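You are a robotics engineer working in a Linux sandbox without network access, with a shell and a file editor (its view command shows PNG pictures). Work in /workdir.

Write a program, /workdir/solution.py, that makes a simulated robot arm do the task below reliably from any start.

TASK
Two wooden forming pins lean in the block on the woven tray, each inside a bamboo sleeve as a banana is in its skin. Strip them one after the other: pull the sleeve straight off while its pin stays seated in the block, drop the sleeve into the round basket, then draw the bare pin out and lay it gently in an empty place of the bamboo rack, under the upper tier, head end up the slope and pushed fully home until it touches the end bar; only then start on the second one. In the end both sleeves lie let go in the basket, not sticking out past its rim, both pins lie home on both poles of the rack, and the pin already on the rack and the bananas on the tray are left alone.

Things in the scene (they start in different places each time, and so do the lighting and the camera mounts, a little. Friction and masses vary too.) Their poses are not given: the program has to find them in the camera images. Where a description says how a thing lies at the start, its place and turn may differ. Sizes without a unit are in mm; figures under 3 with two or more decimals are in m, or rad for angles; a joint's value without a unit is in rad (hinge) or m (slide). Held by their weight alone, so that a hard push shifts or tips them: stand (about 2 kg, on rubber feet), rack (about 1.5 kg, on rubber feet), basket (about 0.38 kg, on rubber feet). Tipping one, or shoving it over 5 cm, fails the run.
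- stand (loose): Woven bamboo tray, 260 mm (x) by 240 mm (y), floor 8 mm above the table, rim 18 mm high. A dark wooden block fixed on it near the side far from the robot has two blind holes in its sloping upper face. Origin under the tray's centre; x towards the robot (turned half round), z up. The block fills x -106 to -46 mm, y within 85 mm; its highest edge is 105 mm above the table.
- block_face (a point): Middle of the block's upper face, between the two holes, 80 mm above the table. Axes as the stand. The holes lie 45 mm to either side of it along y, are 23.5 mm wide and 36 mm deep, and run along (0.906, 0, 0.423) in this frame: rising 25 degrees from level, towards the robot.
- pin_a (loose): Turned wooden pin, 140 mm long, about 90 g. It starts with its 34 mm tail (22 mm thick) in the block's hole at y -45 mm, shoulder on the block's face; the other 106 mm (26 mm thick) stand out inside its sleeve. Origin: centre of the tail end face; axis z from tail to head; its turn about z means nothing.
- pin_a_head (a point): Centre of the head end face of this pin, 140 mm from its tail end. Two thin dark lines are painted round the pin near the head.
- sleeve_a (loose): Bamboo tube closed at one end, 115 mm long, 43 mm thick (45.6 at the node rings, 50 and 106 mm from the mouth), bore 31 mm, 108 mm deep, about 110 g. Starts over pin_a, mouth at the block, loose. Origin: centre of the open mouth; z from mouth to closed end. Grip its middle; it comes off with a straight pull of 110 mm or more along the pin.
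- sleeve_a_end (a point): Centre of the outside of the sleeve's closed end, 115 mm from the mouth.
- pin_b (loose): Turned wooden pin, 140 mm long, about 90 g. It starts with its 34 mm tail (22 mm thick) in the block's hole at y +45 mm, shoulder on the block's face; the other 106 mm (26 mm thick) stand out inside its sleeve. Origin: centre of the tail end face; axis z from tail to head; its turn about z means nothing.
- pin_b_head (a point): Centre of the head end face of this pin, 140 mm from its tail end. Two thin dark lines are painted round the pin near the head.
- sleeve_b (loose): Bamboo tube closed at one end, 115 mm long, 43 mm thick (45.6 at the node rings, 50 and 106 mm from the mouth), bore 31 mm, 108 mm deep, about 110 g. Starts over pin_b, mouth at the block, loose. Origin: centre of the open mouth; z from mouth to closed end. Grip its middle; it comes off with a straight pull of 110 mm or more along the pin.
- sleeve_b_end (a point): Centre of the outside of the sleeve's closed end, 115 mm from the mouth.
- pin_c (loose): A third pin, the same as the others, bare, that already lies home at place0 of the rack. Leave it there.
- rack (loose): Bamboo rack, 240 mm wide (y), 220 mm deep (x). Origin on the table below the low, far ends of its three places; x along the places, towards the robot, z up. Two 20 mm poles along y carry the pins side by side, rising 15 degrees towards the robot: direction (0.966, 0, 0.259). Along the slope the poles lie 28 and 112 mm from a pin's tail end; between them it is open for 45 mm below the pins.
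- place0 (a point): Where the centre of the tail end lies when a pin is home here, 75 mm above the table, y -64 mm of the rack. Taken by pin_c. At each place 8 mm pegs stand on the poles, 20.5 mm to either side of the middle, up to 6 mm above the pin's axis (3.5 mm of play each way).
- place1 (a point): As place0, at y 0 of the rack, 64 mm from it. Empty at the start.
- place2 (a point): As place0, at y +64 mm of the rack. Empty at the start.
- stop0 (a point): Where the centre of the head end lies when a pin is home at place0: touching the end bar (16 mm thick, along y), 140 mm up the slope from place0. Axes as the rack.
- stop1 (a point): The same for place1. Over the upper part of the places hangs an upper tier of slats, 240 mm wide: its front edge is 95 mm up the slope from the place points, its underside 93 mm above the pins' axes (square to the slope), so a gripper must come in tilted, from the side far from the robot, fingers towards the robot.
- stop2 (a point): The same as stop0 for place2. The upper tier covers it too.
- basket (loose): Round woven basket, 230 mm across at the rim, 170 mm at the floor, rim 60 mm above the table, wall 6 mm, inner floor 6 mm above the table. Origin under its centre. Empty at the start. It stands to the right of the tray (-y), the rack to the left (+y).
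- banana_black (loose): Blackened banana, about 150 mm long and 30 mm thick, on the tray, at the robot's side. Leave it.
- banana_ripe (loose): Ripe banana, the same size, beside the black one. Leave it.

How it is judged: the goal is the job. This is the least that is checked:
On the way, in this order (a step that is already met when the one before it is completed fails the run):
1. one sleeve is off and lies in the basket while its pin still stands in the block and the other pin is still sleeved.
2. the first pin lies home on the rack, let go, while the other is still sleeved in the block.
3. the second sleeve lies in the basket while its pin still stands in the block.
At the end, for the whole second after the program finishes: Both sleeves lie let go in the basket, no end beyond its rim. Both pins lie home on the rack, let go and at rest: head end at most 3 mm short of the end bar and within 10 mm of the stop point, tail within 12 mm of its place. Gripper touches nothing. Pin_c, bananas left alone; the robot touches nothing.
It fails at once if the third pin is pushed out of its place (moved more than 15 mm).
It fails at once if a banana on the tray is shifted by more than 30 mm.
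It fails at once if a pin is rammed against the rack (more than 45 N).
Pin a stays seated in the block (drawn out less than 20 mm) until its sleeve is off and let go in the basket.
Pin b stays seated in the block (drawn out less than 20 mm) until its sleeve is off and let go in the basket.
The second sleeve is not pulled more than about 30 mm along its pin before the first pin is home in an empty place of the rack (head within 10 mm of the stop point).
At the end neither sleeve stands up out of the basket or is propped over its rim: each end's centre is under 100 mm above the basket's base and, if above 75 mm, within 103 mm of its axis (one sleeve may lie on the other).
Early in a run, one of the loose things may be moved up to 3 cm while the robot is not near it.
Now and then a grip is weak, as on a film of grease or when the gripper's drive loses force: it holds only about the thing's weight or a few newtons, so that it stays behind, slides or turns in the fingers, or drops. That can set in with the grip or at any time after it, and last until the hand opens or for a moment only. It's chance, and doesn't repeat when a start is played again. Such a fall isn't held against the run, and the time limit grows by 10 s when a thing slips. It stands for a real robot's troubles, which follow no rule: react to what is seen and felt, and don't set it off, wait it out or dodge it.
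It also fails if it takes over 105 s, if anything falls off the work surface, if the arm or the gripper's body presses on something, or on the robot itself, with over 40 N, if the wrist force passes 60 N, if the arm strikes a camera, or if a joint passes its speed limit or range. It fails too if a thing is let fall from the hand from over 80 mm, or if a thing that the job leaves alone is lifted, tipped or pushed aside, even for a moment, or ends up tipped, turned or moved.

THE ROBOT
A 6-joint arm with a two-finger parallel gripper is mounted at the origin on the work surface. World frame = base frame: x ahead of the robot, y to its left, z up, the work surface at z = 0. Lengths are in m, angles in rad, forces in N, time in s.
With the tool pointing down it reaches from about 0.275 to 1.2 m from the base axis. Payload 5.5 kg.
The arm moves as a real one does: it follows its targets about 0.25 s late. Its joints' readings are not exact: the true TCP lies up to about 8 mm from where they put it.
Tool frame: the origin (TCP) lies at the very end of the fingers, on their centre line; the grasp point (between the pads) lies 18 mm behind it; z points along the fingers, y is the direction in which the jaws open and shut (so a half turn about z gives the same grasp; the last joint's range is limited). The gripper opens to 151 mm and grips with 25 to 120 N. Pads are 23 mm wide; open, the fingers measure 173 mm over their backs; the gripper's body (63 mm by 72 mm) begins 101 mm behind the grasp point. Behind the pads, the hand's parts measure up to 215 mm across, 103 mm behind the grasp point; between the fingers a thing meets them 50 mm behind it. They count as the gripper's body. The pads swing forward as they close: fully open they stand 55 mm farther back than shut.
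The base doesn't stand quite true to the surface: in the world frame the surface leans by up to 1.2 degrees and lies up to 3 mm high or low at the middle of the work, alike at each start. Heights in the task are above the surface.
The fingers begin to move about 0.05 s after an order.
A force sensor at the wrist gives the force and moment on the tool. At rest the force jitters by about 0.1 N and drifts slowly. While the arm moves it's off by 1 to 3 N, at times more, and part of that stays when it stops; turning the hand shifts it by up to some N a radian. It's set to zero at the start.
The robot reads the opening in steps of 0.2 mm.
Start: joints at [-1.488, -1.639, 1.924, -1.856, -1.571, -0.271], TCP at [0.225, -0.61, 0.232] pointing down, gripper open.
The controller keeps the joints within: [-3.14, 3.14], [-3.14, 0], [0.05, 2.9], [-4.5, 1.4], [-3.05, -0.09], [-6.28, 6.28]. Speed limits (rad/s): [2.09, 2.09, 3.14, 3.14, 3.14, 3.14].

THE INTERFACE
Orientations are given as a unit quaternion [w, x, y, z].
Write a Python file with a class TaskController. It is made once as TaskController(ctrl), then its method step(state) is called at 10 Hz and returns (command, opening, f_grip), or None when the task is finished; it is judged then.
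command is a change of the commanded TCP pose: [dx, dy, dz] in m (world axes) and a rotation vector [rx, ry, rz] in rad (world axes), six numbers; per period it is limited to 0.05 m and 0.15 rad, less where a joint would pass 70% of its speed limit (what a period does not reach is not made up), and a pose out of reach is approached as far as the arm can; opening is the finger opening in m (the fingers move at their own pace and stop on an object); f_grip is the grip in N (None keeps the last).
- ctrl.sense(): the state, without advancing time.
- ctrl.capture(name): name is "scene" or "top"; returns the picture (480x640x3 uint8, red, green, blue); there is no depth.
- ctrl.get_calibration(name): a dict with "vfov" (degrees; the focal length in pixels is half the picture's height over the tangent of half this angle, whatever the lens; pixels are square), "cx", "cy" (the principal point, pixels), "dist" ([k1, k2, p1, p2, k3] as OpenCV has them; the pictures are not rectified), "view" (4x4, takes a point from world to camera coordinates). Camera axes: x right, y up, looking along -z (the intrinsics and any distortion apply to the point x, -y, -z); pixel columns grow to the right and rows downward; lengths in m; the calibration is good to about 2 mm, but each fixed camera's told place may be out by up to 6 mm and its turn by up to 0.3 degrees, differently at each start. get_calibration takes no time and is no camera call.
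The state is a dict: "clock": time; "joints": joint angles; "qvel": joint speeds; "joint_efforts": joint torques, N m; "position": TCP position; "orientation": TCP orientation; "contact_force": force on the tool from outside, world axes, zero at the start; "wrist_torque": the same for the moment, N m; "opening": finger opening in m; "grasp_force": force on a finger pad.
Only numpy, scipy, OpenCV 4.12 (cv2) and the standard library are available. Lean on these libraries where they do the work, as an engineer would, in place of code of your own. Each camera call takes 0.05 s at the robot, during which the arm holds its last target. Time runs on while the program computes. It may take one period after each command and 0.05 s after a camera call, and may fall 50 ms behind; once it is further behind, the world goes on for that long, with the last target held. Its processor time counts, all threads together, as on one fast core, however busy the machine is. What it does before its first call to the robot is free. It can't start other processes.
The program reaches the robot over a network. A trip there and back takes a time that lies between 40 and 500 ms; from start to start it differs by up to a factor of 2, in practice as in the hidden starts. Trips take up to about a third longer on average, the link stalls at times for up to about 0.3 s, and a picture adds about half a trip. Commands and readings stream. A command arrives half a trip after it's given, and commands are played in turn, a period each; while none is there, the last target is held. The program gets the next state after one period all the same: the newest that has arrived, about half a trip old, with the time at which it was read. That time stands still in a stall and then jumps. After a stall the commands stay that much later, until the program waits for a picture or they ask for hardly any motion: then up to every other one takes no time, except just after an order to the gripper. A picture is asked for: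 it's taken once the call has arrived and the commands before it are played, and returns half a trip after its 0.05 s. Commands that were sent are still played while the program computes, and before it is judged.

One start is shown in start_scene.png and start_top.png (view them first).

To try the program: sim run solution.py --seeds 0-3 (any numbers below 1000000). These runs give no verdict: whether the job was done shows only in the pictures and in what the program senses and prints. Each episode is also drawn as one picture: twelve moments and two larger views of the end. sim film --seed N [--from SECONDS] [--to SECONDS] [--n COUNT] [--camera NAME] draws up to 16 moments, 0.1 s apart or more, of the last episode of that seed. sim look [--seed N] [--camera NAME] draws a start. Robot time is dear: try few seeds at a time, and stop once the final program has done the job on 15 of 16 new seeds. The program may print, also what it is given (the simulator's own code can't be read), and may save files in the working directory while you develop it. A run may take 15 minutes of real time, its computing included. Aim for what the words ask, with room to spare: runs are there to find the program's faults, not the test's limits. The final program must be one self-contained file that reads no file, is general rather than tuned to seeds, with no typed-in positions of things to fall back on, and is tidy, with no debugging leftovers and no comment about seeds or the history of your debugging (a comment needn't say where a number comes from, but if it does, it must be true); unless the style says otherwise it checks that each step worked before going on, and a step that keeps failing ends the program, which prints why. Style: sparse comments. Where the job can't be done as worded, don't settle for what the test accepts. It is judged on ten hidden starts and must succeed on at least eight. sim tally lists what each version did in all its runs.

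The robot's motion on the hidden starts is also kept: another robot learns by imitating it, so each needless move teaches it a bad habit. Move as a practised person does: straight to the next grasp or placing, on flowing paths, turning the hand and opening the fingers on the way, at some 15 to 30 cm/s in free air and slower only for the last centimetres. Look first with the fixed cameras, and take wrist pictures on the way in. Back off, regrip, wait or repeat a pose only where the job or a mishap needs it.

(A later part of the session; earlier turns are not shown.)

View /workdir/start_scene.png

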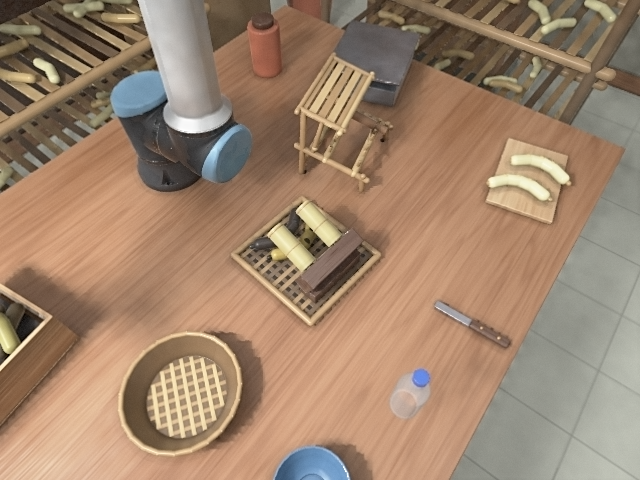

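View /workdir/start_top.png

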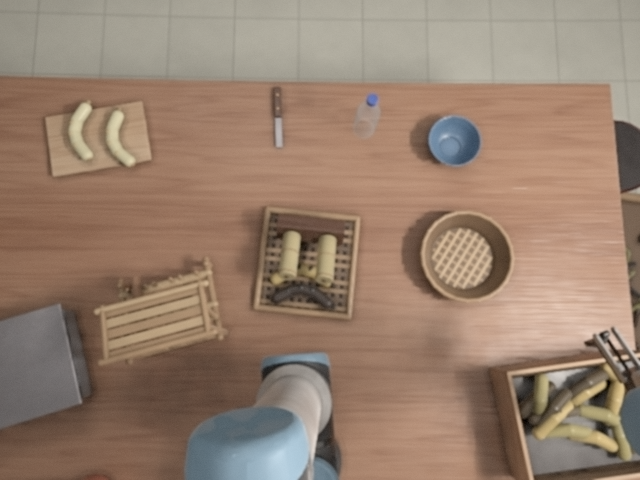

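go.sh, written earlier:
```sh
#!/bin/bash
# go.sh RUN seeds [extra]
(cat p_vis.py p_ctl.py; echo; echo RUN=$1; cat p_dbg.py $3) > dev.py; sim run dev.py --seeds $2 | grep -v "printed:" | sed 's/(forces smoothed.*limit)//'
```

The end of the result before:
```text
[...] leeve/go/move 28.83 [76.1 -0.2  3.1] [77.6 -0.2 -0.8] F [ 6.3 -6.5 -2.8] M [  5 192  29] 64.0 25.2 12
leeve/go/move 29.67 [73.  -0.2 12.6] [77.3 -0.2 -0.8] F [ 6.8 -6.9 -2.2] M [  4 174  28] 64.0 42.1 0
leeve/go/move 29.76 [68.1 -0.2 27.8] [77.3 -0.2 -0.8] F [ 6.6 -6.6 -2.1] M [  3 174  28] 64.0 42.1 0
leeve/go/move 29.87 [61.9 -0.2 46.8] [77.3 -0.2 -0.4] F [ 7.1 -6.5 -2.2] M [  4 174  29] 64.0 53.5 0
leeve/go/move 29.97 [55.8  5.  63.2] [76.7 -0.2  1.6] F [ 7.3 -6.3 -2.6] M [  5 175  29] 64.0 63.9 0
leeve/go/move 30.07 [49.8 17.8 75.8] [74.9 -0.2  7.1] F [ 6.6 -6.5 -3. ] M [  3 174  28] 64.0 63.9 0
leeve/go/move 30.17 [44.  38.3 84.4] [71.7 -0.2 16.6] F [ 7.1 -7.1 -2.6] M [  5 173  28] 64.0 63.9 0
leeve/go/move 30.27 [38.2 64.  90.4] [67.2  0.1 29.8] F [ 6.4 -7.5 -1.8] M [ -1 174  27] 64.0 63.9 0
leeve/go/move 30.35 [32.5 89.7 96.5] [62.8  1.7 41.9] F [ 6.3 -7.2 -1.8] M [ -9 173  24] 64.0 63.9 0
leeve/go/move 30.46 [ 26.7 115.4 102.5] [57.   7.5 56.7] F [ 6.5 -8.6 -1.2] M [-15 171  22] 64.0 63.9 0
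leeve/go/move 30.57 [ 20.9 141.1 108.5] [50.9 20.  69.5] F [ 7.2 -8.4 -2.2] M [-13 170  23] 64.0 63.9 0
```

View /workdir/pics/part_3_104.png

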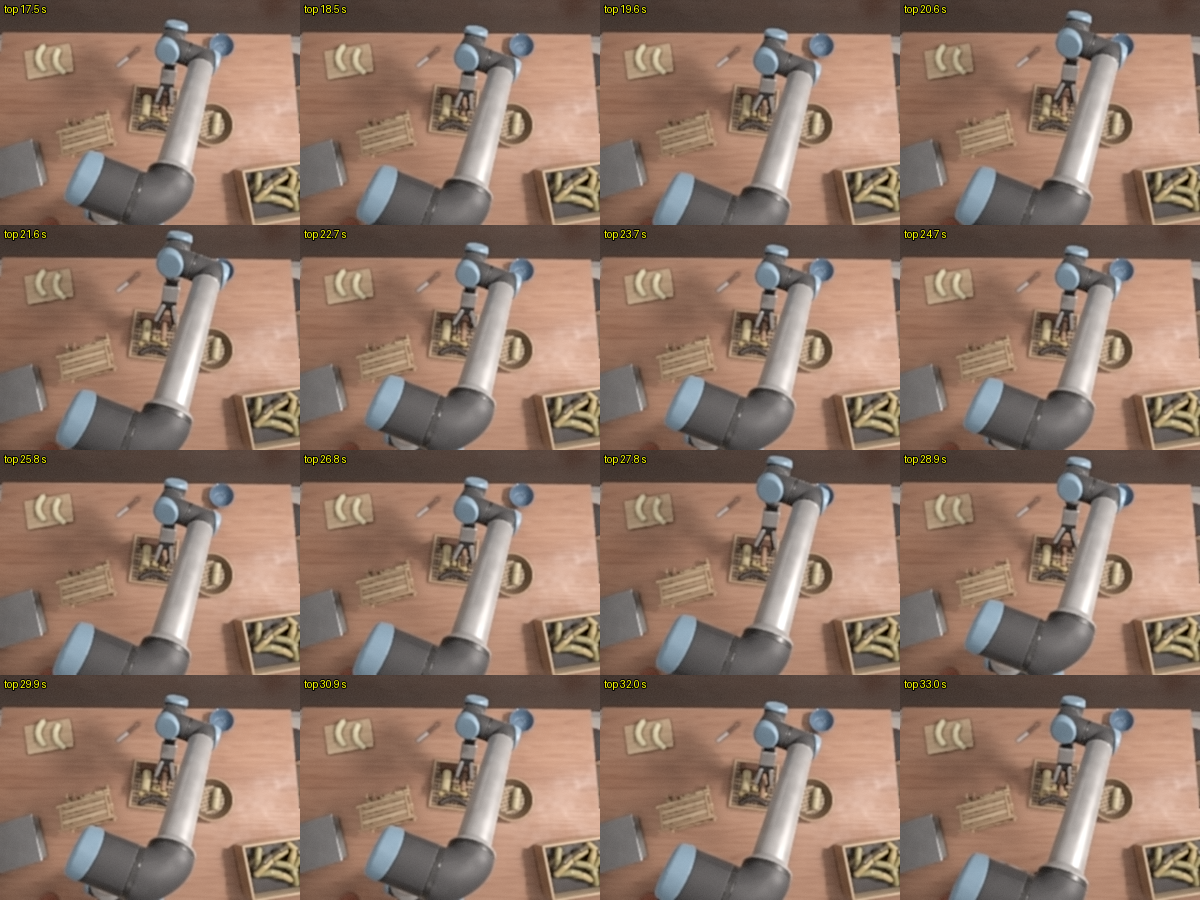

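```bash
cd /workdir && cat p_ctl.py; sim tally | tail -20
```

```text


# ---------------------------------------------------------------- motion

FAST, NEAR = 0.27, 0.10  # m/s in free air and close to things
TURN_RATE = 1.0          # rad/s
GRIP = 35                # N
LEVER = 0.27             # from the wrist sensor to the grasp point
DOWN = np.diag([-1.0, 1, -1, 1])
FACING = Rot.from_euler("x", np.pi)  # hand pointing down, jaws along y


def hand(T, s=0.0, y=0.0, n=0.0, lean=0.0, back=0.0):
    """TCP pose for a grasp point at (s, y, n) mm in T, the hand leaning towards -x and drawn `back`."""
    return T @ frame(s, y, n, rise=lean) @ DOWN @ frame(0, 0, 18 - back)


class Arm:
    """Motions are generators that yield one TCP target per period."""

    def __init__(self, state):
        self.state, self.target, self.opening = state, tcp_pose(state), state["opening"]
        self.wrenches = deque([np.r_[state["contact_force"], state["wrist_torque"]]], maxlen=8)
        self.held = None  # width of the thing in the fingers

    def update(self, state):
        if state["clock"] > self.state["clock"]:
            self.wrenches.append(np.r_[state["contact_force"], state["wrist_torque"]])
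            self.state = state

    def command(self, T):
        step, turn = T[:3, 3] - self.target[:3, 3], Rot.from_matrix(T[:3, :3] @ self.target[:3, :3].T).as_rotvec()
        share = 1 / max(1, np.linalg.norm(step) / 0.035, np.linalg.norm(turn) / 0.13)
        self.target = shifted(self.target, share * step)
        self.target[:3, :3] = Rot.from_rotvec(share * turn).as_matrix() @ self.target[:3, :3]
        return share * np.r_[step, turn], self.opening, GRIP

    def lost(self):
        return self.held is not None and self.state["opening"] < self.held - 0.006

    def at(self, T):
        """Commanded grasp point in frame T, in mm."""
        return local(T, apply(self.target, np.array([0, 0, -18 * MM]))) / MM

    def rest(self):
        return np.mean(list(self.wrenches)[-2:], axis=0)

    def side_force(self, change):
        """Force along the jaws, read from the moment, which is far less noisy."""
        return -change[3:] @ self.target[:3, 0] / LEVER

    def wait(self, seconds):
        for _ in range(round(seconds / DT)):
            yield self.target

    def settle(self, within):
        goal, rest = self.target, self.rest()
        for _ in range(2):
            for _ in range(20):
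                if np.linalg.norm(self.state["position"] - goal[:3, 3]) < within:
                    return
                yield from self.guard(rest)
                yield goal
            self.target = tcp_pose(self.state)  # the controller has cut a step short
            yield from self.move((goal, NEAR))
        raise Mishap("the arm does not reach its target")

    def guard(self, rest):
        if np.linalg.norm(self.wrenches[-1][:3] - rest[:3]) > 22:
            here = tcp_pose(self.state)
            yield from (here for _ in range(3))
            raise Mishap("the hand ran into something")

    def move(self, *legs):
        """Flow through (pose, speed) legs, rounding the corners."""
        def coordinates(T):
            return np.r_[T[:3, 3], (Rot.from_matrix(T[:3, :3]) * FACING).as_euler("ZYX")]

        knots, times = [coordinates(self.target)], [0.0]
        for T, speed in legs:
            knots.append(coordinates(T))
            d = knots[-1] - knots[-2]
            times.append(times[-1] + max(np.linalg.norm(d[:3]) / speed, np.linalg.norm(d[3:]) / TURN_RATE, 0.01))
        ticks = np.arange(-2, np.ceil(times[-1] / DT) + 4) * DT
        path = [np.convolve(np.interp(ticks, times, c), [0.2, 0.3, 0.3, 0.2], "valid") for c in np.transpose(knots)]
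        rest = self.rest()
        for p in np.transpose(path):
            yield from self.guard(rest)
            T = np.eye(4)
            T[:3, :3], T[:3, 3] = (Rot.from_euler("ZYX", p[3:]) * FACING).as_matrix(), p[:3]
            yield T

    def nudge(self, d, speed=0.04):
        yield from self.move((shifted(self.target, d), speed))

    def touch(self, direction, distance, speed, firm=False):
        """Creep until something is felt and stop there. Returns the wrench felt, or None."""
        origin, gone, first = self.target, 0.0, self.rest()
        past = deque([first] * 3, maxlen=6)
        for _ in range(150):
            reached = (self.state["position"] - origin[:3, 3]) @ direction
            if reached > distance - 0.0005:
                return None
            gone = min(gone + speed(gone) * DT, distance + 0.001)
            yield shifted(origin, gone * direction)
            base = first if firm else np.median(past, axis=0)
            change = self.wrenches[-1] - base
            past.append(self.wrenches[-1])
            against, moment = -change[:3] @ direction, np.linalg.norm(change[3:])
            light = against > 1.5 or (against > 0.4 and moment > 0.1) or abs(self.side_force(change)) > 1.5
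            if against > 24 or (light and not firm):
                reached = (self.state["position"] - origin[:3, 3]) @ direction
                here, felt = shifted(origin, (reached - 0.0002) * direction), [change]
                for back in (0.0015, 0, 0, 0):
                    yield shifted(here, -back * direction)
                    felt.append(self.wrenches[-1] - base)
                return max(felt, key=lambda w: np.linalg.norm(w[:3]))
        raise Mishap("the arm does not advance")

    def clasp(self, width, play):
        """Close on a thing, stepping across to it if one finger meets it first. Returns that step."""
        self.opening = min(self.opening, width + 2 * play)
        yield from self.settle(0.001)
        rest, jaws, across = self.rest(), self.target[:3, 1], 0.0
        while self.state["opening"] > width + 0.002 and self.opening > width - 0.004:
            side = self.side_force(self.wrenches[-1] - rest)
            if abs(side) > 0.4:
                self.opening = self.state["opening"]
                across = np.sign(side) * (self.opening - width) / 2
                yield shifted(self.target, across * jaws)
                yield from self.wait(0.5)
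                break
            self.opening -= 0.002
            yield self.target
        self.opening = width - 0.012
        for _ in range(15):
            yield self.target
            if self.state["grasp_force"] > 0.7 * GRIP or self.state["opening"] < width - 0.006:
                break
        if abs(self.state["opening"] - width) > 0.006:
            raise Mishap("the fingers did not close on it")
        self.held = width
        trim = np.clip(self.side_force(self.wrenches[-1] - rest) / 6000, -0.0015, 0.0015)
        yield shifted(self.target, trim * jaws)
        return across + trim

    def ease(self):
        """Hold lightly, so that the thing slides in the fingers before it presses hard on anything."""
        self.opening = min(self.held - 0.0008, self.state["opening"] + 0.0011)

    def release(self, opening):
        self.held, self.opening = None, opening
        yield from self.wait(0.2)


# ---------------------------------------------------------------- the job

SLEEVE_GRASP, PIN_GRASP = 62, 77  # mm from mouth or tail, near the centre of mass
LEAN = 18                         # degrees; keeps the hand clear of the upper tier
FARTHEST = 83                     # mm up the slope; a little beyond it the hand meets the rack
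HIGH = 0.27                       # m; clears the rack
TRIES = 4


def upright(T):
    """The same origin and x axis, with y level."""
    y = np.cross([0, 0, 1], T[:3, 0])
    y /= np.linalg.norm(y)
    T = T.copy()
    T[:3, 1], T[:3, 2] = y, np.cross(T[:3, 0], y)
    return T


def reversed_pose(T, length):
    return T @ frame(length) @ np.diag([-1.0, -1, 1, 1])


class TaskController:
    def __init__(self, ctrl):
        self.ctrl = ctrl
        self.stand, self.rack, self.basket = self.things = (
            Thing("stand", stand_model(), 0.03), Thing("rack", rack_model(), 0.19),
            Thing("basket", basket_model(), 0.04, is_round=True))
        self.scene, self.top = self.cameras = Camera(ctrl, "scene", 0.7), Camera(ctrl, "top", 1.1)
        self.arm = Arm(ctrl.sense())
        self.lookout = self.arm.target                  # where the first pictures are taken
        self.sleeved, self.places = [45, -45], [0, 64]  # y of the holes and of the empty places, in mm
        self.hole = None
        self.binned = []                                # poses of the sleeves in the basket
        self.across = self.rack_across = 0.0            # aiming error along the jaws, learnt by touch
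        self.way = []                                   # legs with which the next move begins
        self.blocked = []                               # where the fingers could not get down
        self.job = self.run()

    def step(self, state):
        self.arm.update(state)
        try:
            target = self.job.throw(Mishap("it slipped out of the fingers")) if self.arm.lost() else next(self.job)
        except StopIteration:
            return None
        except (Failure, Mishap) as why:
            print("Stopped:", why)
            return None
        return self.arm.command(target)

    def run(self):
        self.survey()
        while self.sleeved:
            self.hole = self.sleeved[0]
            pin = yield from self.attempt("sleeve", self.strip, self.stand.pose() @ seated_sleeve(self.hole))
            yield from self.attempt("pin", self.rack_pin, pin)
        yield from self.arm.move(self.way[0])
        yield from self.arm.settle(0.005)
        print("Done: both sleeves are in the basket and both pins are home.")

    def attempt(self, kind, action, pose):
        where = "seated"
        for _ in range(TRIES):
            try:
                if where is None:
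                    where, pose = yield from self.recover(kind)
                    print(f"The {kind} is found: {where}.")
                return (yield from action(where, pose))
            except Mishap as why:
                print(f"{self.arm.state['clock']:.1f} s, {kind}: {why}")
                where, self.arm.held = None, None
        raise Failure(f"the {kind} is not where it belongs after {TRIES} tries")

    # ---- looking

    def look(self, *cameras):
        for camera in cameras:
            rgb = self.ctrl.capture(camera.name)
            self.arm.update(self.ctrl.sense())
            camera.load(rgb, arm_hulls(self.arm.state))

    def survey(self):
        self.set_sleeved(self.sleeved)
        self.look(*self.cameras)
        for thing in self.things:
            thing.search(self.top)
        for _ in range(3):
            adjust(self.cameras, self.things)
        for camera in self.cameras:
            camera.first = camera.image

    def set_sleeved(self, holes):
        self.sleeved = holes
        self.stand.extras = [part for y in holes for part in sleeve_model(seated_sleeve(y))]

    def other_sleeves(self):
        poses = [self.stand.pose() @ seated_sleeve(y) for y in self.sleeved if y != self.hole] + self.binned
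        return [rod((-3, 0, 0), (118, 0, 0), 24, T) for T in poses]

    def find_seated(self, kind, far):
        """Pose of the sleeve on its pin, or of the pin in its hole, up to about `far` mm out; or None."""
        seat = self.stand.pose() @ (seated_sleeve if kind == "sleeve" else seated_pin)(self.hole)
        finder = Finder(kind, self.cameras, self.other_sleeves(), buried=0.045 * (kind == "pin"))
        T, score = finder.fit(seat @ frame(far / 4), (far / 2, 1.5, 2, 1, 2.5))
        out = local(seat, T[:3, 3])[0] / MM
        self.note('seated', kind, out, score)
        return seat @ frame(out if out > 4 else 0) if score > 0.4 and out > -20 else None

    def sleeve_in_hand(self, T):
        """How far the sleeve has stayed behind pose T (mm), and how far it has turned in the fingers (degrees)."""
        finder = Finder("sleeve", [self.scene], self.other_sleeves())
        found, score = finder.fit(T, (22, 1.5, 2, 0.7, 14), pull=0.02)
        behind = 57.5 - local(T, apply(found, np.array([57.5 * MM, 0, 0])))[0] / MM
        turned = np.degrees(np.arcsin(found[:3, 0] @ T[:3, 2]))
        self.note('in hand', behind, turned, score)
        return (behind if behind > 14 else 0, turned if abs(turned) > 18 else 0) if score > 0.4 else (0, 0)

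    def lies_in_basket(self, T):
        ends = local(self.basket.pose(), apply(T, np.array([[0, 0, 0], [115 * MM, 0, 0]])))
        return np.all(np.linalg.norm(ends[:, :2], axis=1) < 0.103) and np.all(ends[:, 2] < 0.09)

    def aim(self, T, more=0.0):
        return shifted(T, (self.across + more) * T[:3, 1])

    def go(self, *legs):
        way, self.way = self.way, []
        yield from self.arm.move(*way, *legs)

    # ---- sleeves

    def strip(self, where, pose):
        if where != "in the basket":
            s, turned = yield from (self.pull_sleeve(pose) if where == "seated" else self.pick_sleeve(pose))
            pose = yield from self.drop_sleeve(s, turned)
        self.binned.append(pose)
        self.set_sleeved(self.sleeved[1:])
        self.stand.track(self.cameras)
        self.rack.track(self.cameras)
        pin = self.find_seated("pin", 16)
        return self.stand.pose() @ seated_pin(self.hole) if pin is None else pin

    def pull_sleeve(self, S):
        arm, first = self.arm, len(self.sleeved) == 2
        out = local(self.stand.pose() @ seated_sleeve(self.hole), S[:3, 3])[0] / MM
        arm.opening = 0.076 if first else 0.064
        S = self.aim(S)
        self.way += [(hand(S, SLEEVE_GRASP, back=back), FAST) for back in (100, 62 if first else 35)]
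        if first:  # the stand may have been moved since the survey
            yield from self.go()
            self.look(self.scene)
            if self.stand.track([self.scene]):
                self.look(self.top)
                self.stand.track(self.cameras)
                S = self.aim(self.stand.pose() @ seated_sleeve(self.hole) @ frame(out))
                self.way = [(hand(S, SLEEVE_GRASP, back=55), NEAR)]
        yield from self.go((hand(S, SLEEVE_GRASP), NEAR))
        step = yield from arm.clasp(WIDTH["sleeve"], 0.014 if first else 0.006)
        self.across += step
        self.note('across', self.across / MM)
        S, gripped = shifted(S, step * S[:3, 1]), arm.target[:3, 3]
        off = SLEEVE_GRASP + 132 - out
        yield from arm.move((hand(S, SLEEVE_GRASP + 8, n=2.5), 0.05), (hand(S, off, n=8), 0.12))
        yield from arm.settle(0.02)
        self.look(self.scene)
        behind, turned = self.sleeve_in_hand(shifted(S, arm.state["position"] - gripped - self.across * S[:3, 1]))
        if behind > 50:
            raise Mishap("it stayed behind on its pin")
        self.basket.track([self.scene])
        self.way = [(hand(S, off + behind, n=9), NEAR)] if behind else []
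        self.way.append((hand(S, off + behind + 3, 70, 15), FAST))
        return SLEEVE_GRASP + behind, turned

    def pick_sleeve(self, T):
        T = self.grounded("sleeve", T)
        options = [(upright(P), s, 0, lean) for P in (T, reversed_pose(T, 115)) for s in (57.5, 45, 70, 32, 83, 18, 97)
< truncated lines 331-349 >
...)
        x, aimed = s - 57.5, self.aim(B)
        yield from self.go((hand(aimed, x, y, z + 62, lean), FAST), (hand(aimed, x, y, z, lean), 0.16))
        yield from arm.settle(0.006)
        yield from arm.release(0.056)
        self.look(*self.cameras)
        self.way = [(shifted(arm.target, [0, 0, 0.145 - z * MM]), FAST)]
        self.basket.track([self.scene])
        finder = Finder("sleeve", [self.scene], self.other_sleeves())
        T, score = finder.fit(B @ frame(-57.5, y, 32), (12, 20, 5, 12, 6))
        self.note('basket', score, local(B, apply(T, np.array([[0, 0, 0], [115 * MM, 0, 0]]))).ravel() / MM)
        if score < -0.1 or not self.lies_in_basket(T):
            raise Mishap("it is not seen in the basket")
        return T

    # ---- pins

    def rack_pin(self, where, pose):
        arm = self.arm
        if where == "on the rack":
            K = self.place()
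            arm.opening = 0.042
            yield from self.go(*self.over(self.doorway(K)), (hand(K, 58, lean=LEAN, back=60), FAST), (hand(K, 58, lean=LEAN), 0.05))
            yield from self.push_home(K, None)
            sure = True
        else:
            s, n, lean = yield from (self.draw_pin(pose) if where == "seated" else self.pick_pin(pose))
            K = self.place()
            door = self.doorway(K, n, lean)
            yield from self.go(*([(door, FAST)] if where == "seated" else self.over(door)),
                               (hand(K, 35, 20, 55 + n, lean), FAST),
                               (hand(K, min(s - 12, FARTHEST - 3), 0, 22 + n, lean), NEAR))
            yield from arm.settle(0.004)
            laid = yield from self.lay_down(K, n)
            sure = yield from self.push_home(K, s if laid else None)
        yield from arm.release(0.042)
        self.way = [(arm.target @ frame(0, 0, -80), 0.2), (self.doorway(K, 25), FAST)]
        if self.sleeved or not sure:
            self.look(*self.cameras)
        if not sure and Finder("pin", [self.scene], self.tier()).fit(K, (4, 3, 2, 1, 1))[1] < 0.15:
            raise Mishap("it is not seen in its place")
        self.places = self.places[1:]
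        if self.sleeved:
            self.stand.track(self.cameras)
            self.binned[0] = Finder("sleeve", self.cameras).fit(self.binned[0], (10, 20, 3, 12, 4), pull=0.002)[0]

    def place(self):
        return self.aim(self.rack.pose() @ SLOPE @ frame(0, self.places[0]), self.rack_across)

    def doorway(self, K, n=0, lean=LEAN):
        """A pose off the rack's front corner, from which the places are reached without passing under the tier."""
        return hand(K, 10, 190 - self.places[0], 95 + n, lean)

    def tier(self):
        return self.rack.hulls()[-10:]

    def pick_pin(self, T):
        T = upright(self.grounded("pin", T))
        options = [(T, s, n, lean) for s in (PIN_GRASP, 68, 58) for lean in (LEAN, 28) for n in (0, 9)]
        costs = [abs(s - PIN_GRASP) / 5 + (lean - LEAN) / 5 + n / 5 for _, s, n, lean in options]
        return (yield from self.pick("pin", options, costs))

    def draw_pin(self, pin):
        arm, P = self.arm, self.aim(pin)
        out = local(self.stand.pose() @ seated_pin(self.hole), pin[:3, 3])[0] / MM
        before = {camera: Finder("pin", [camera]) for camera in self.cameras}
        arm.opening = 0.056
        yield from self.go((hand(P, PIN_GRASP, lean=LEAN, back=85), FAST), (hand(P, PIN_GRASP, lean=LEAN, back=35), FAST),
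                           (hand(P, PIN_GRASP, lean=LEAN), NEAR))
        step = yield from arm.clasp(WIDTH["pin"], 0.006)
        self.across += step
        self.note('across', self.across / MM)
        P, drawn, gripped = shifted(P, step * P[:3, 1]), PIN_GRASP + 52 - out, arm.target[:3, 3]
        draw = hand(P, drawn, n=1.1, lean=LEAN), 0.065
        head, hulls = apply(pin, np.outer(np.arange(100, 141, 5), [MM, 0, 0])), arm_hulls(arm.state)
        camera = max(self.top, self.scene, key=lambda c: c.sees(head, hulls))
        if camera.sees(head, hulls) < 0.5:  # unseen, it is drawn so far that it is clear of the hole even if it slides
            self.way = [draw, (hand(P, drawn + 55, n=2.3, lean=LEAN), 0.15), (hand(P, drawn + 60, n=55, lean=LEAN), 0.2)]
            return PIN_GRASP, 0, LEAN
        yield from arm.move(draw)
        yield from arm.settle(0.012)
        self.look(camera)
        moved = arm.state["position"] - gripped
        behind = Finder("pin", [camera]).shortfall(before[camera], shifted(pin, moved), np.linalg.norm(moved) / MM)
        self.note('shortfall', camera.name, behind, camera.sees(head, arm_hulls(arm.state)))
        if behind > 25:
            yield from arm.move((hand(P, min(drawn, PIN_GRASP + behind + 6 - out), lean=LEAN), 0.04))
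            yield from arm.settle(0.002)
            raise Mishap("it stayed behind in its hole")
        self.rack.track([camera])
        self.way = [(hand(P, drawn + behind, n=1.5, lean=LEAN), 0.065)] if behind else []
        self.way.append((hand(P, drawn + behind + 6, n=55, lean=LEAN), 0.2))
        return PIN_GRASP + behind, 0, LEAN

    def lay_down(self, K, n):
        """Lower the pin between the pegs, and say whether the poles were felt."""
        arm, up = self.arm, K[:3, 2]
        arm.ease()
        for _ in range(5):
            above = (arm.at(K)[2] - n) * MM
            felt = yield from arm.touch(-up, above + 0.007, lambda gone: 0.014 if above - gone > 0.002 else 0.005)
            if felt is None:
                return False
            above, side = arm.at(K)[2] - n, arm.side_force(felt)
            self.note('down', arm.at(K), felt[:3] @ K[:3, :3], side)
            if abs(side) > max(1, 0.25 * abs(felt[:3] @ up)):
                step = np.sign(side) * np.clip(0.002 + above * 0.0003, 0.002, 0.006)
                self.rack_across += step
                yield from arm.nudge(step * K[:3, 1] + 0.001 * up)
                yield from arm.wait(0.3)
                continue
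            if above > 4:
                print("The pin has shifted in the fingers; letting the poles level it.")
                yield from arm.touch(-up, above * MM, lambda gone: 0.008, firm=True)
            yield shifted(arm.target, 0.0008 * up)
            yield from arm.wait(0.4)
            return True
        raise Mishap("it does not go between the pegs")

    def regrip(self, K):
        arm = self.arm
        yield from arm.release(0.042)
        yield from arm.move((hand(K, min(arm.at(K)[0], 58), arm.at(K)[1], 0, LEAN), 0.04))
        yield from arm.clasp(WIDTH["pin"], 0.008)
        arm.ease()
        yield shifted(arm.target, 0.0012 * K[:3, 2])
        yield from arm.wait(0.5)

    def push_home(self, K, expected):
        """Push the pin up the slope until the end bar is felt; grip it afresh if that is in doubt.

        Says whether it was felt at the `expected` point of the hand's way.
        """
        arm = self.arm
        for _ in range(4):
            if expected is None:
                yield from self.regrip(K)
            room = FARTHEST - 2 * (expected is None) - arm.at(K)[0]
            felt = yield from arm.touch(K[:3, 0], room * MM, lambda gone: 0.008)
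            self.note('home', arm.at(K), None if felt is None else felt[:3] @ K[:3, :3])
            if felt is not None and -felt[:3] @ K[:3, 0] > 2.5 and (expected is None or abs(arm.at(K)[0] - expected) < 6):
                return expected is not None
            print("The end bar was not felt where it should be; gripping afresh.")
            expected = None
        raise Mishap("it does not go home")

    # ---- after a mishap

    def recover(self, kind):
        """Let go, get clear, and find out where the thing is now."""
        arm = self.arm
        arm.opening, self.way = WIDTH[kind] + 0.018, []
        stop = shifted(arm.target, [0, 0, max(0, arm.state["position"][2] - arm.target[2, 3])])
        yield from (stop for _ in range(3))
        yield from arm.move((arm.target @ frame(0, 0, -85), 0.15))
        if np.linalg.norm(local(self.stand.pose(), arm.target[:3, 3])[:2]) < 0.15:
            yield from arm.settle(0.01)
            self.look(*self.cameras)
            T = self.find_seated(kind, 70 if kind == "sleeve" else 24)
            if T is not None:
                return "seated", T
        yield from arm.move(*self.over(self.lookout))
        yield from arm.settle(0.01)
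        self.look(*self.cameras)
        for thing in self.things:
            thing.track(self.cameras)
        T = self.find_seated(kind, 70 if kind == "sleeve" else 24)
        if T is not None:
            return "seated", T
        return self.find_sleeve() if kind == "sleeve" else self.find_pin()

    def over(self, T):
        """Legs to T that stay above everything on the table and away from the arm's own base."""
        start, end = (shifted(P, [0, 0, max(0, HIGH - P[2, 3])]) for P in (self.way[-1][0] if self.way else self.arm.target, T))
        middle = shifted(np.diag([1.0, -1, -1, 1]), (start[:3, 3] + end[:3, 3]) / 2)
        middle[:2, 3] *= max(1, 0.48 / np.linalg.norm(middle[:2, 3]))
        far = np.linalg.norm(start[:2, 3] - end[:2, 3]) > 0.5
        return [(P, 0.3) for P in ([start, middle, end, T] if far else [start, end, T])]

    def find_sleeve(self):
        if self.binned:
            self.binned[0] = Finder("sleeve", self.cameras).fit(self.binned[0], (8, 12, 3, 8, 4))[0]
        T, score = Finder("sleeve", self.cameras, self.other_sleeves(), fresh=True).search(lambda X: height(X) < 0.11)
        self.note('search', T[:3, 3], score)
        if score < 0.25:
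            raise Failure("the sleeve cannot be found")
        return "in the basket" if self.lies_in_basket(T) else "fallen", T

    def find_pin(self):
        K = self.rack.pose() @ SLOPE
        taken = [v for y in (-64, 0, 64) if y not in self.places for v, _ in pin_model(K @ frame(0, y))]
        finder = Finder("pin", self.cameras, self.other_sleeves() + taken, fresh=True)
        block = self.stand.pose() @ frame(-75, 0, 50)
        T, score = finder.search(lambda X: np.any(np.abs(local(block, X)) > [0.04, 0.09, 0.055], axis=1))
        self.note('search', T[:3, 3], score)
        for y in self.places:
            P, fit = Finder("pin", [self.scene], taken + self.tier(), fresh=True).fit(K @ frame(-8, y), (10, 2, 2, 1, 2))
            self.note('rack', y, local(K, P[:3, 3]) / MM, fit)
            if fit > max(0.25, score - 0.2):
                self.places.sort(key=lambda other: other != y)
                return "on the rack", P
        if score < 0.35:
            raise Failure("the pin cannot be found")
        self.note('head', finder.head_sign(T))
        return "fallen", T if finder.head_sign(T) > 0 else reversed_pose(T, 140)

    def grounded(self, kind, T):
        """The pose laid flat on the table or the tray's floor if it is close to that; heights are seen least well."""
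        half, radius = LENGTH[kind] / 2, WIDTH[kind] / 2
        middle = apply(T, np.array([half, 0, 0]))
        floor = 0.008 * np.all(np.abs(local(self.stand.pose(), middle)[:2]) < [0.125, 0.115])
        if height(middle) > floor + radius + 0.011 or abs(T[2, 0]) > 0.2:
            return shifted(T, [0, 0, -0.003])
        return on_table(*middle[:2], np.arctan2(T[1, 0], T[0, 0])) @ frame(-half / MM, 0, (floor + radius) / MM)

    def pick(self, kind, options, costs):
        """Pick a fallen thing up by the freest of the (pose, s, n, lean) options; returns the grasp (s, n, lean) made."""
        arm, width = self.arm, WIDTH[kind]
        obstacles = self.stand.hulls()[1:] + self.rack.hulls() + self.basket.hulls()[2:] + self.other_sleeves()
        opening = width + 0.022
        gaps = np.min([clearance([hand(P, s, 0, n, lean, back) for P, s, n, lean in options], opening, obstacles)
                       for back in (0, 40, 80)], axis=0) / MM
        reach = np.array([np.linalg.norm(hand(P, s, 0, n, lean, 260)[:2, 3]) for P, s, n, lean in options])
        spots = np.array([apply(P, np.array([s * MM, 0, 0])) for P, s, _, _ in options])
        tried = sum(np.linalg.norm(spots - spot, axis=1) < 0.022 for spot in self.blocked)
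        best = np.argmax(2 * gaps.clip(max=8) - costs - 20 * tried - (0.34 - reach).clip(0) / MM / 2)
        P, s, n, lean = options[best]
        self.note('pick', s, n, lean, gaps[best], reach[best], P[:3, 0])
        if gaps[best] < -8 or reach[best] < 0.28:
            raise Failure(f"the {kind} lies where the hand cannot get at it")
        P = shifted(P, self.across * self.stand.pose()[:3, 1])
        arm.opening = opening
        yield from arm.move(*self.over(hand(P, s, 0, n, lean, 90)), (hand(P, s, 0, n, lean, 38), NEAR))
        yield from arm.settle(0.002)
        fingers = arm.target[:3, 2]
        felt = yield from arm.touch(fingers, 0.038 + n * MM, lambda gone: 0.012 if gone < 0.024 + n * MM else 0.005)
        if felt is not None:
            yield from arm.nudge(-0.003 * fingers)
        s, _, n = arm.at(P)
        self.note('picked', s, n, felt)
        if n > 14:
            self.blocked.append(spots[best])
            raise Mishap("something is in the way of the fingers")
        yield from arm.clasp(width, 0.011)
        self.way = [(arm.target @ frame(0, 0, -20), NEAR), (arm.target @ frame(0, 0, -90), FAST)]
        return s, n, lean
version 1, probe.py: 12 runs, on seeds 0-11; peak wrist force 0 N, highest fall 0 mm, largest shift of a thing to be left alone 0 mm
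version 2, dev.py: 1 runs, on seeds 4; peak wrist force 60 N, highest fall 6 mm, largest shift of a thing to be left alone 0 mm
version 3, dev.py: 1 runs, on seeds 4; peak wrist force 19 N, highest fall 6 mm, largest shift of a thing to be left alone 0 mm
version 4, dev.py: 4 runs, on seeds 0-3; peak wrist force 25 N, highest fall 4 mm, largest shift of a thing to be left alone 1 mm
version 5, dev.py: 4 runs, on seeds 5-8; peak wrist force 6 N, highest fall 109 mm, largest shift of a thing to be left alone 12 mm
version 6, dev.py: 4 runs, on seeds 9-12; peak wrist force 52 N, highest fall 49 mm, largest shift of a thing to be left alone 36 mm
version 7, dev.py: 4 runs, on seeds 10-13; peak wrist force 15 N, highest fall 10 mm, largest shift of a thing to be left alone 3 mm
version 8, dev.py: 4 runs, on seeds 14-17; peak wrist force 29 N, highest fall 89 mm, largest shift of a thing to be left alone 14 mm
version 9, dev.py: 4 runs, on seeds 15-18; peak wrist force 34 N, highest fall 99 mm, largest shift of a thing to be left alone 3 mm
version 10, dev.py: 4 runs, on seeds 15-18; peak wrist force 62 N, highest fall 82 mm, largest shift of a thing to be left alone 4 mm
version 11, dev.py: 4 runs, on seeds 20-23; peak wrist force 15 N, highest fall 30 mm, largest shift of a thing to be left alone 2 mm
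version 12, solution.py as it stands: 8 runs, on seeds 100-107; peak wrist force 12 N, highest fall 30 mm, largest shift of a thing to be left alone 3 mm
```

```bash
cd /workdir && cp solution.py v12.py && python3 - <<'E'
s=open('p_ctl.py').read()
def rep(a,b):
    global s
    assert s.count(a)==1,a
    s=s.replace(a,b)
rep('''            room = FARTHEST - 2 * (expected is None) - arm.at(K)[0]
            felt = yield from arm.touch(K[:3, 0], room * MM, lambda gone: 0.008)
''','''            start = arm.at(K)[0]
            room, free = FARTHEST - 2 * (expected is None) - start, 0 if expected is None else expected - 4 - start
            felt = yield from arm.touch(K[:3, 0], room * MM, lambda gone: 0.012 if gone < free * MM else 0.004)
''')
rep('''            yield from self.go(*self.over(self.doorway(K)), (hand(K, 58, lean=LEAN, back=60), FAST), (hand(K, 58, lean=LEAN), 0.05))
''','''            yield from self.go(*self.over(self.doorway(K)), (hand(K, 58, lean=LEAN, back=60), FAST),
                               (hand(K, 58, lean=LEAN), 0.05))
''')
rep("TRIES = 4","TRIES = 5")
rep('''        arm.opening = 0.076 if first else 0.064
        S = self.aim(S)
''','''        arm.open_on_the_way(0.076 if first else 0.064)
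        S = self.aim(S)
''')
rep('''        self.held = None  # width of the thing in the fingers
''','''        self.held = None    # width of the thing in the fingers
        self.wider = None   # an opening that is ordered once the hand has left a tight spot
''')
rep('''    def command(self, T):
''','''    def open_on_the_way(self, opening):
        self.wider = opening, self.target[:3, 3]

    def command(self, T):
        if self.wider and np.linalg.norm(self.state["position"] - self.wider[1]) > 0.04:
            self.opening, self.wider = self.wider[0], None
''')
rep('''        self.opening = min(self.opening, width + 2 * play)
''','''        self.opening, self.wider = min(self.opening, width + 2 * play), None
''')
open('p_ctl.py','w').write(s)
E
grep -n "opening" p_ctl.py | head -50; cat go.sh; cat pl.py; sed -n 325,352p p_ctl.py
```

```text
22:        self.state, self.target, self.opening = state, tcp_pose(state), state["opening"]
25:        self.wider = None   # an opening that is ordered once the hand has left a tight spot
32:    def open_on_the_way(self, opening):
33:        self.wider = opening, self.target[:3, 3]
37:            self.opening, self.wider = self.wider[0], None
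42:        return share * np.r_[step, turn], self.opening, GRIP
45:        return self.held is not None and self.state["opening"] < self.held - 0.006
128:        self.opening, self.wider = min(self.opening, width + 2 * play), None
131:        while self.state["opening"] > width + 0.002 and self.opening > width - 0.004:
134:                self.opening = self.state["opening"]
135:                across = np.sign(side) * (self.opening - width) / 2
139:            self.opening -= 0.002
141:        self.opening = width - 0.012
144:            if self.state["grasp_force"] > 0.7 * GRIP or self.state["opening"] < width - 0.006:
146:        if abs(self.state["opening"] - width) > 0.006:
155:        self.opening = min(self.held - 0.0008, self.state["opening"] + 0.0011)
157:    def release(self, opening):
158:        self.held, self.opening = None, opening
376:            arm.opening = 0.042
422:        arm.opening = 0.056
508:        arm.opening, self.way = WIDTH[kind] + 0.018, []
576:        opening = width + 0.022
577:        gaps = np.min([clearance([hand(P, s, 0, n, lean, back) for P, s, n, lean in options], opening, obstacles)
588:        arm.opening = opening
#!/bin/bash
# go.sh RUN seeds [extra]
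(cat p_vis.py p_ctl.py; echo; echo RUN=$1; cat p_dbg.py $3) > dev.py; sim run dev.py --seeds $2 | grep -v "printed:" | sed 's/(forces smoothed.*limit)//'
from p_vis import *
import pickle,sys
np.set_printoptions(precision=1,suppress=True,linewidth=200)
def stream(fn):
    f=open(fn,'rb');o=[]
    while True:
        try:o.append(pickle.load(f))
        except Exception:return o
if __name__=='__main__':
    L=stream('d/r%s.log'%sys.argv[1])[1:];a,b=float(sys.argv[2]),float(sys.argv[3]);k=int(sys.argv[4]) if len(sys.argv)>4 else 1
    for tag,st,cmd,op,cpu,pl in L[::k]:
        if a<=st['clock']<=b and pl[0] is not None:
            near=np.linalg.norm(cmd[:2,3]-pl[1][:2])<np.linalg.norm(cmd[:2,3]-pl[0][:2])
            F=(on_table(*pl[1])@SLOPE) if near else on_table(*pl[0])@FACE
            R=F[:3,:3].T;g=lambda p:R@(p-18e-3*cmd[:3,2]-F[:3,3])*1000
            print(tag[-22:],'%.2f'%st['clock'],g(cmd[:3,3]),g(st['position']),'F',R@st['contact_force'],'M',(R@st['wrist_torque']*100).round().astype(int),'%.1f %.1f %.0f'%(op*1000,st['opening']*1000,st['grasp_force']))
        self.look(self.scene)
        behind, turned = self.sleeve_in_hand(shifted(S, arm.state["position"] - gripped - self.across * S[:3, 1]))
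        if behind > 50:
            raise Mishap("it stayed behind on its pin")
        self.basket.track([self.scene])
        self.way = [(hand(S, off + behind, n=9), NEAR)] if behind else []
        self.way.append((hand(S, off + behind + 3, 70, 15), FAST))
        return SLEEVE_GRASP + behind, turned

    def pick_sleeve(self, T):
        T = self.grounded("sleeve", T)
        options = [(upright(P), s, 0, lean) for P in (T, reversed_pose(T, 115)) for s in (57.5, 45, 70, 32, 83, 18, 97)
                   for lean in (0, 20, 40)]
        costs = [abs(s - 57.5) / 8 + lean / 8 + 2 * P[0, 0] for P, s, _, lean in options]
        s, _, lean = yield from self.pick("sleeve", options, costs)
        lifted = self.way[-1][0]
        self.way.append((shifted(lifted, [0, 0, max(0, 0.21 - lifted[2, 3])]), FAST))
        return s, -lean

    def drop_sleeve(self, s, turned):
        """Drop it, level and from about the rim's height, into the freest part of the basket; returns where it lies."""
        arm = self.arm
        yaw = self.stand.place[2] + (np.pi if arm.target[0, 0] < 0 else 0)
        B = on_table(*self.basket.place[:2], yaw)
        y, z = 34, 68  # the fingertips stay above any sleeve that lies there
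        if self.binned:
            ends = local(B, apply(self.binned[0], np.array([[0, 0, 0], [115 * MM, 0, 0]])))[:, 1] / MM
            y *= -1 if ends.mean() > 0 else 1
```

```bash
cd /workdir && sed -i 's/        self.held = None    # width/        self.held = None   # width/; s/        self.wider = None   # an opening/        self.wider = None  # an opening/' p_ctl.py && ./go.sh 9 24-25; ls d | grep r9_
```

```text
seed 24: ran (54.14 s, 1.63 s of it while the program computed)
  peaks : {'wrist_N': 9.9, 'joint_speed': 0.25}
    /workdir/d/r9_129
     8.4 across 4.4
     10.2 in hand 6.23 4.17 1.15
       moved basket [-10.  -28.1   0. ]
     13.1 basket 0.99 [-54.2   27.87  31.45  60.78  29.36  32.14]
     13.1 seated pin -8.4 0.92
     17.2 across 4.67
     18.6 shortfall top 0 1.0
     24.5 down [65.    0.   -1.93] [ 1.84 -0.22 11.1 ] 0.01
     27.3 home [76.54 -0.   -1.13] [-4.76 -0.46 -0.57]
     32.1 across 4.71
     33.9 in hand 5.37 3.88 0.86
     37.1 basket 1.0 [-54.92  31.89  32.52  60.07  30.9   32.71]
     37.1 seated pin -4.98 0.84
     41.5 across 4.75
     42.9 shortfall top 0 1.0
     48.1 down [65.  0. -1.] [0.47 0.18 7.18] -0.21
     51.3 home [77.34  0.   -0.2 ] [-6.2  -0.62 -0.87]
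    Done: both sleeves are in the basket and both pins are home.
seed 25: ran (54.71 s, 1.53 s of it while the program computed)
  peaks : {'wrist_N': 12.81, 'joint_speed': 0.25}
    /workdir/d/r9_312
     8.8 across -1.7
     10.6 in hand 5.34 0.37 0.8
       moved basket [ 15.5 -12.    0. ]
     13.9 basket 0.97 [-52.95  37.91  31.64  61.85  31.65  34.43]
     13.9 seated pin -1.87 0.84
     18.2 across -2.36
     19.7 shortfall top 0 1.0
     25.5 down [65.    0.   -1.31] [ 2.24 -0.31 12.44] -0.15
     28.1 home [75.49  0.   -0.51] [-7.07 -0.49 -0.24]
     32.9 across -2.61
     34.8 in hand 4.71 4.6 0.78
     38.3 basket 0.96 [-53.81 -39.27  30.87  61.16 -39.82  33.37]
     38.3 seated pin -0.3 0.75
     42.6 across -2.98
     44.1 shortfall top 0 1.0
     49.3 down [65.    0.   -0.75] [ 2.75 -0.51 13.98] -0.89
     51.8 home [75.09  0.    0.05] [-6.08 -0.26 -0.5 ]
    Done: both sleeves are in the basket and both pins are home.
seed 24 drawn, picture: /workdir/pics/film_56_24.png
seed 25 drawn, picture: /workdir/pics/film_56_25.png
2 run
r9_129.log
r9_129.pic
r9_312.log
r9_312.pic
```

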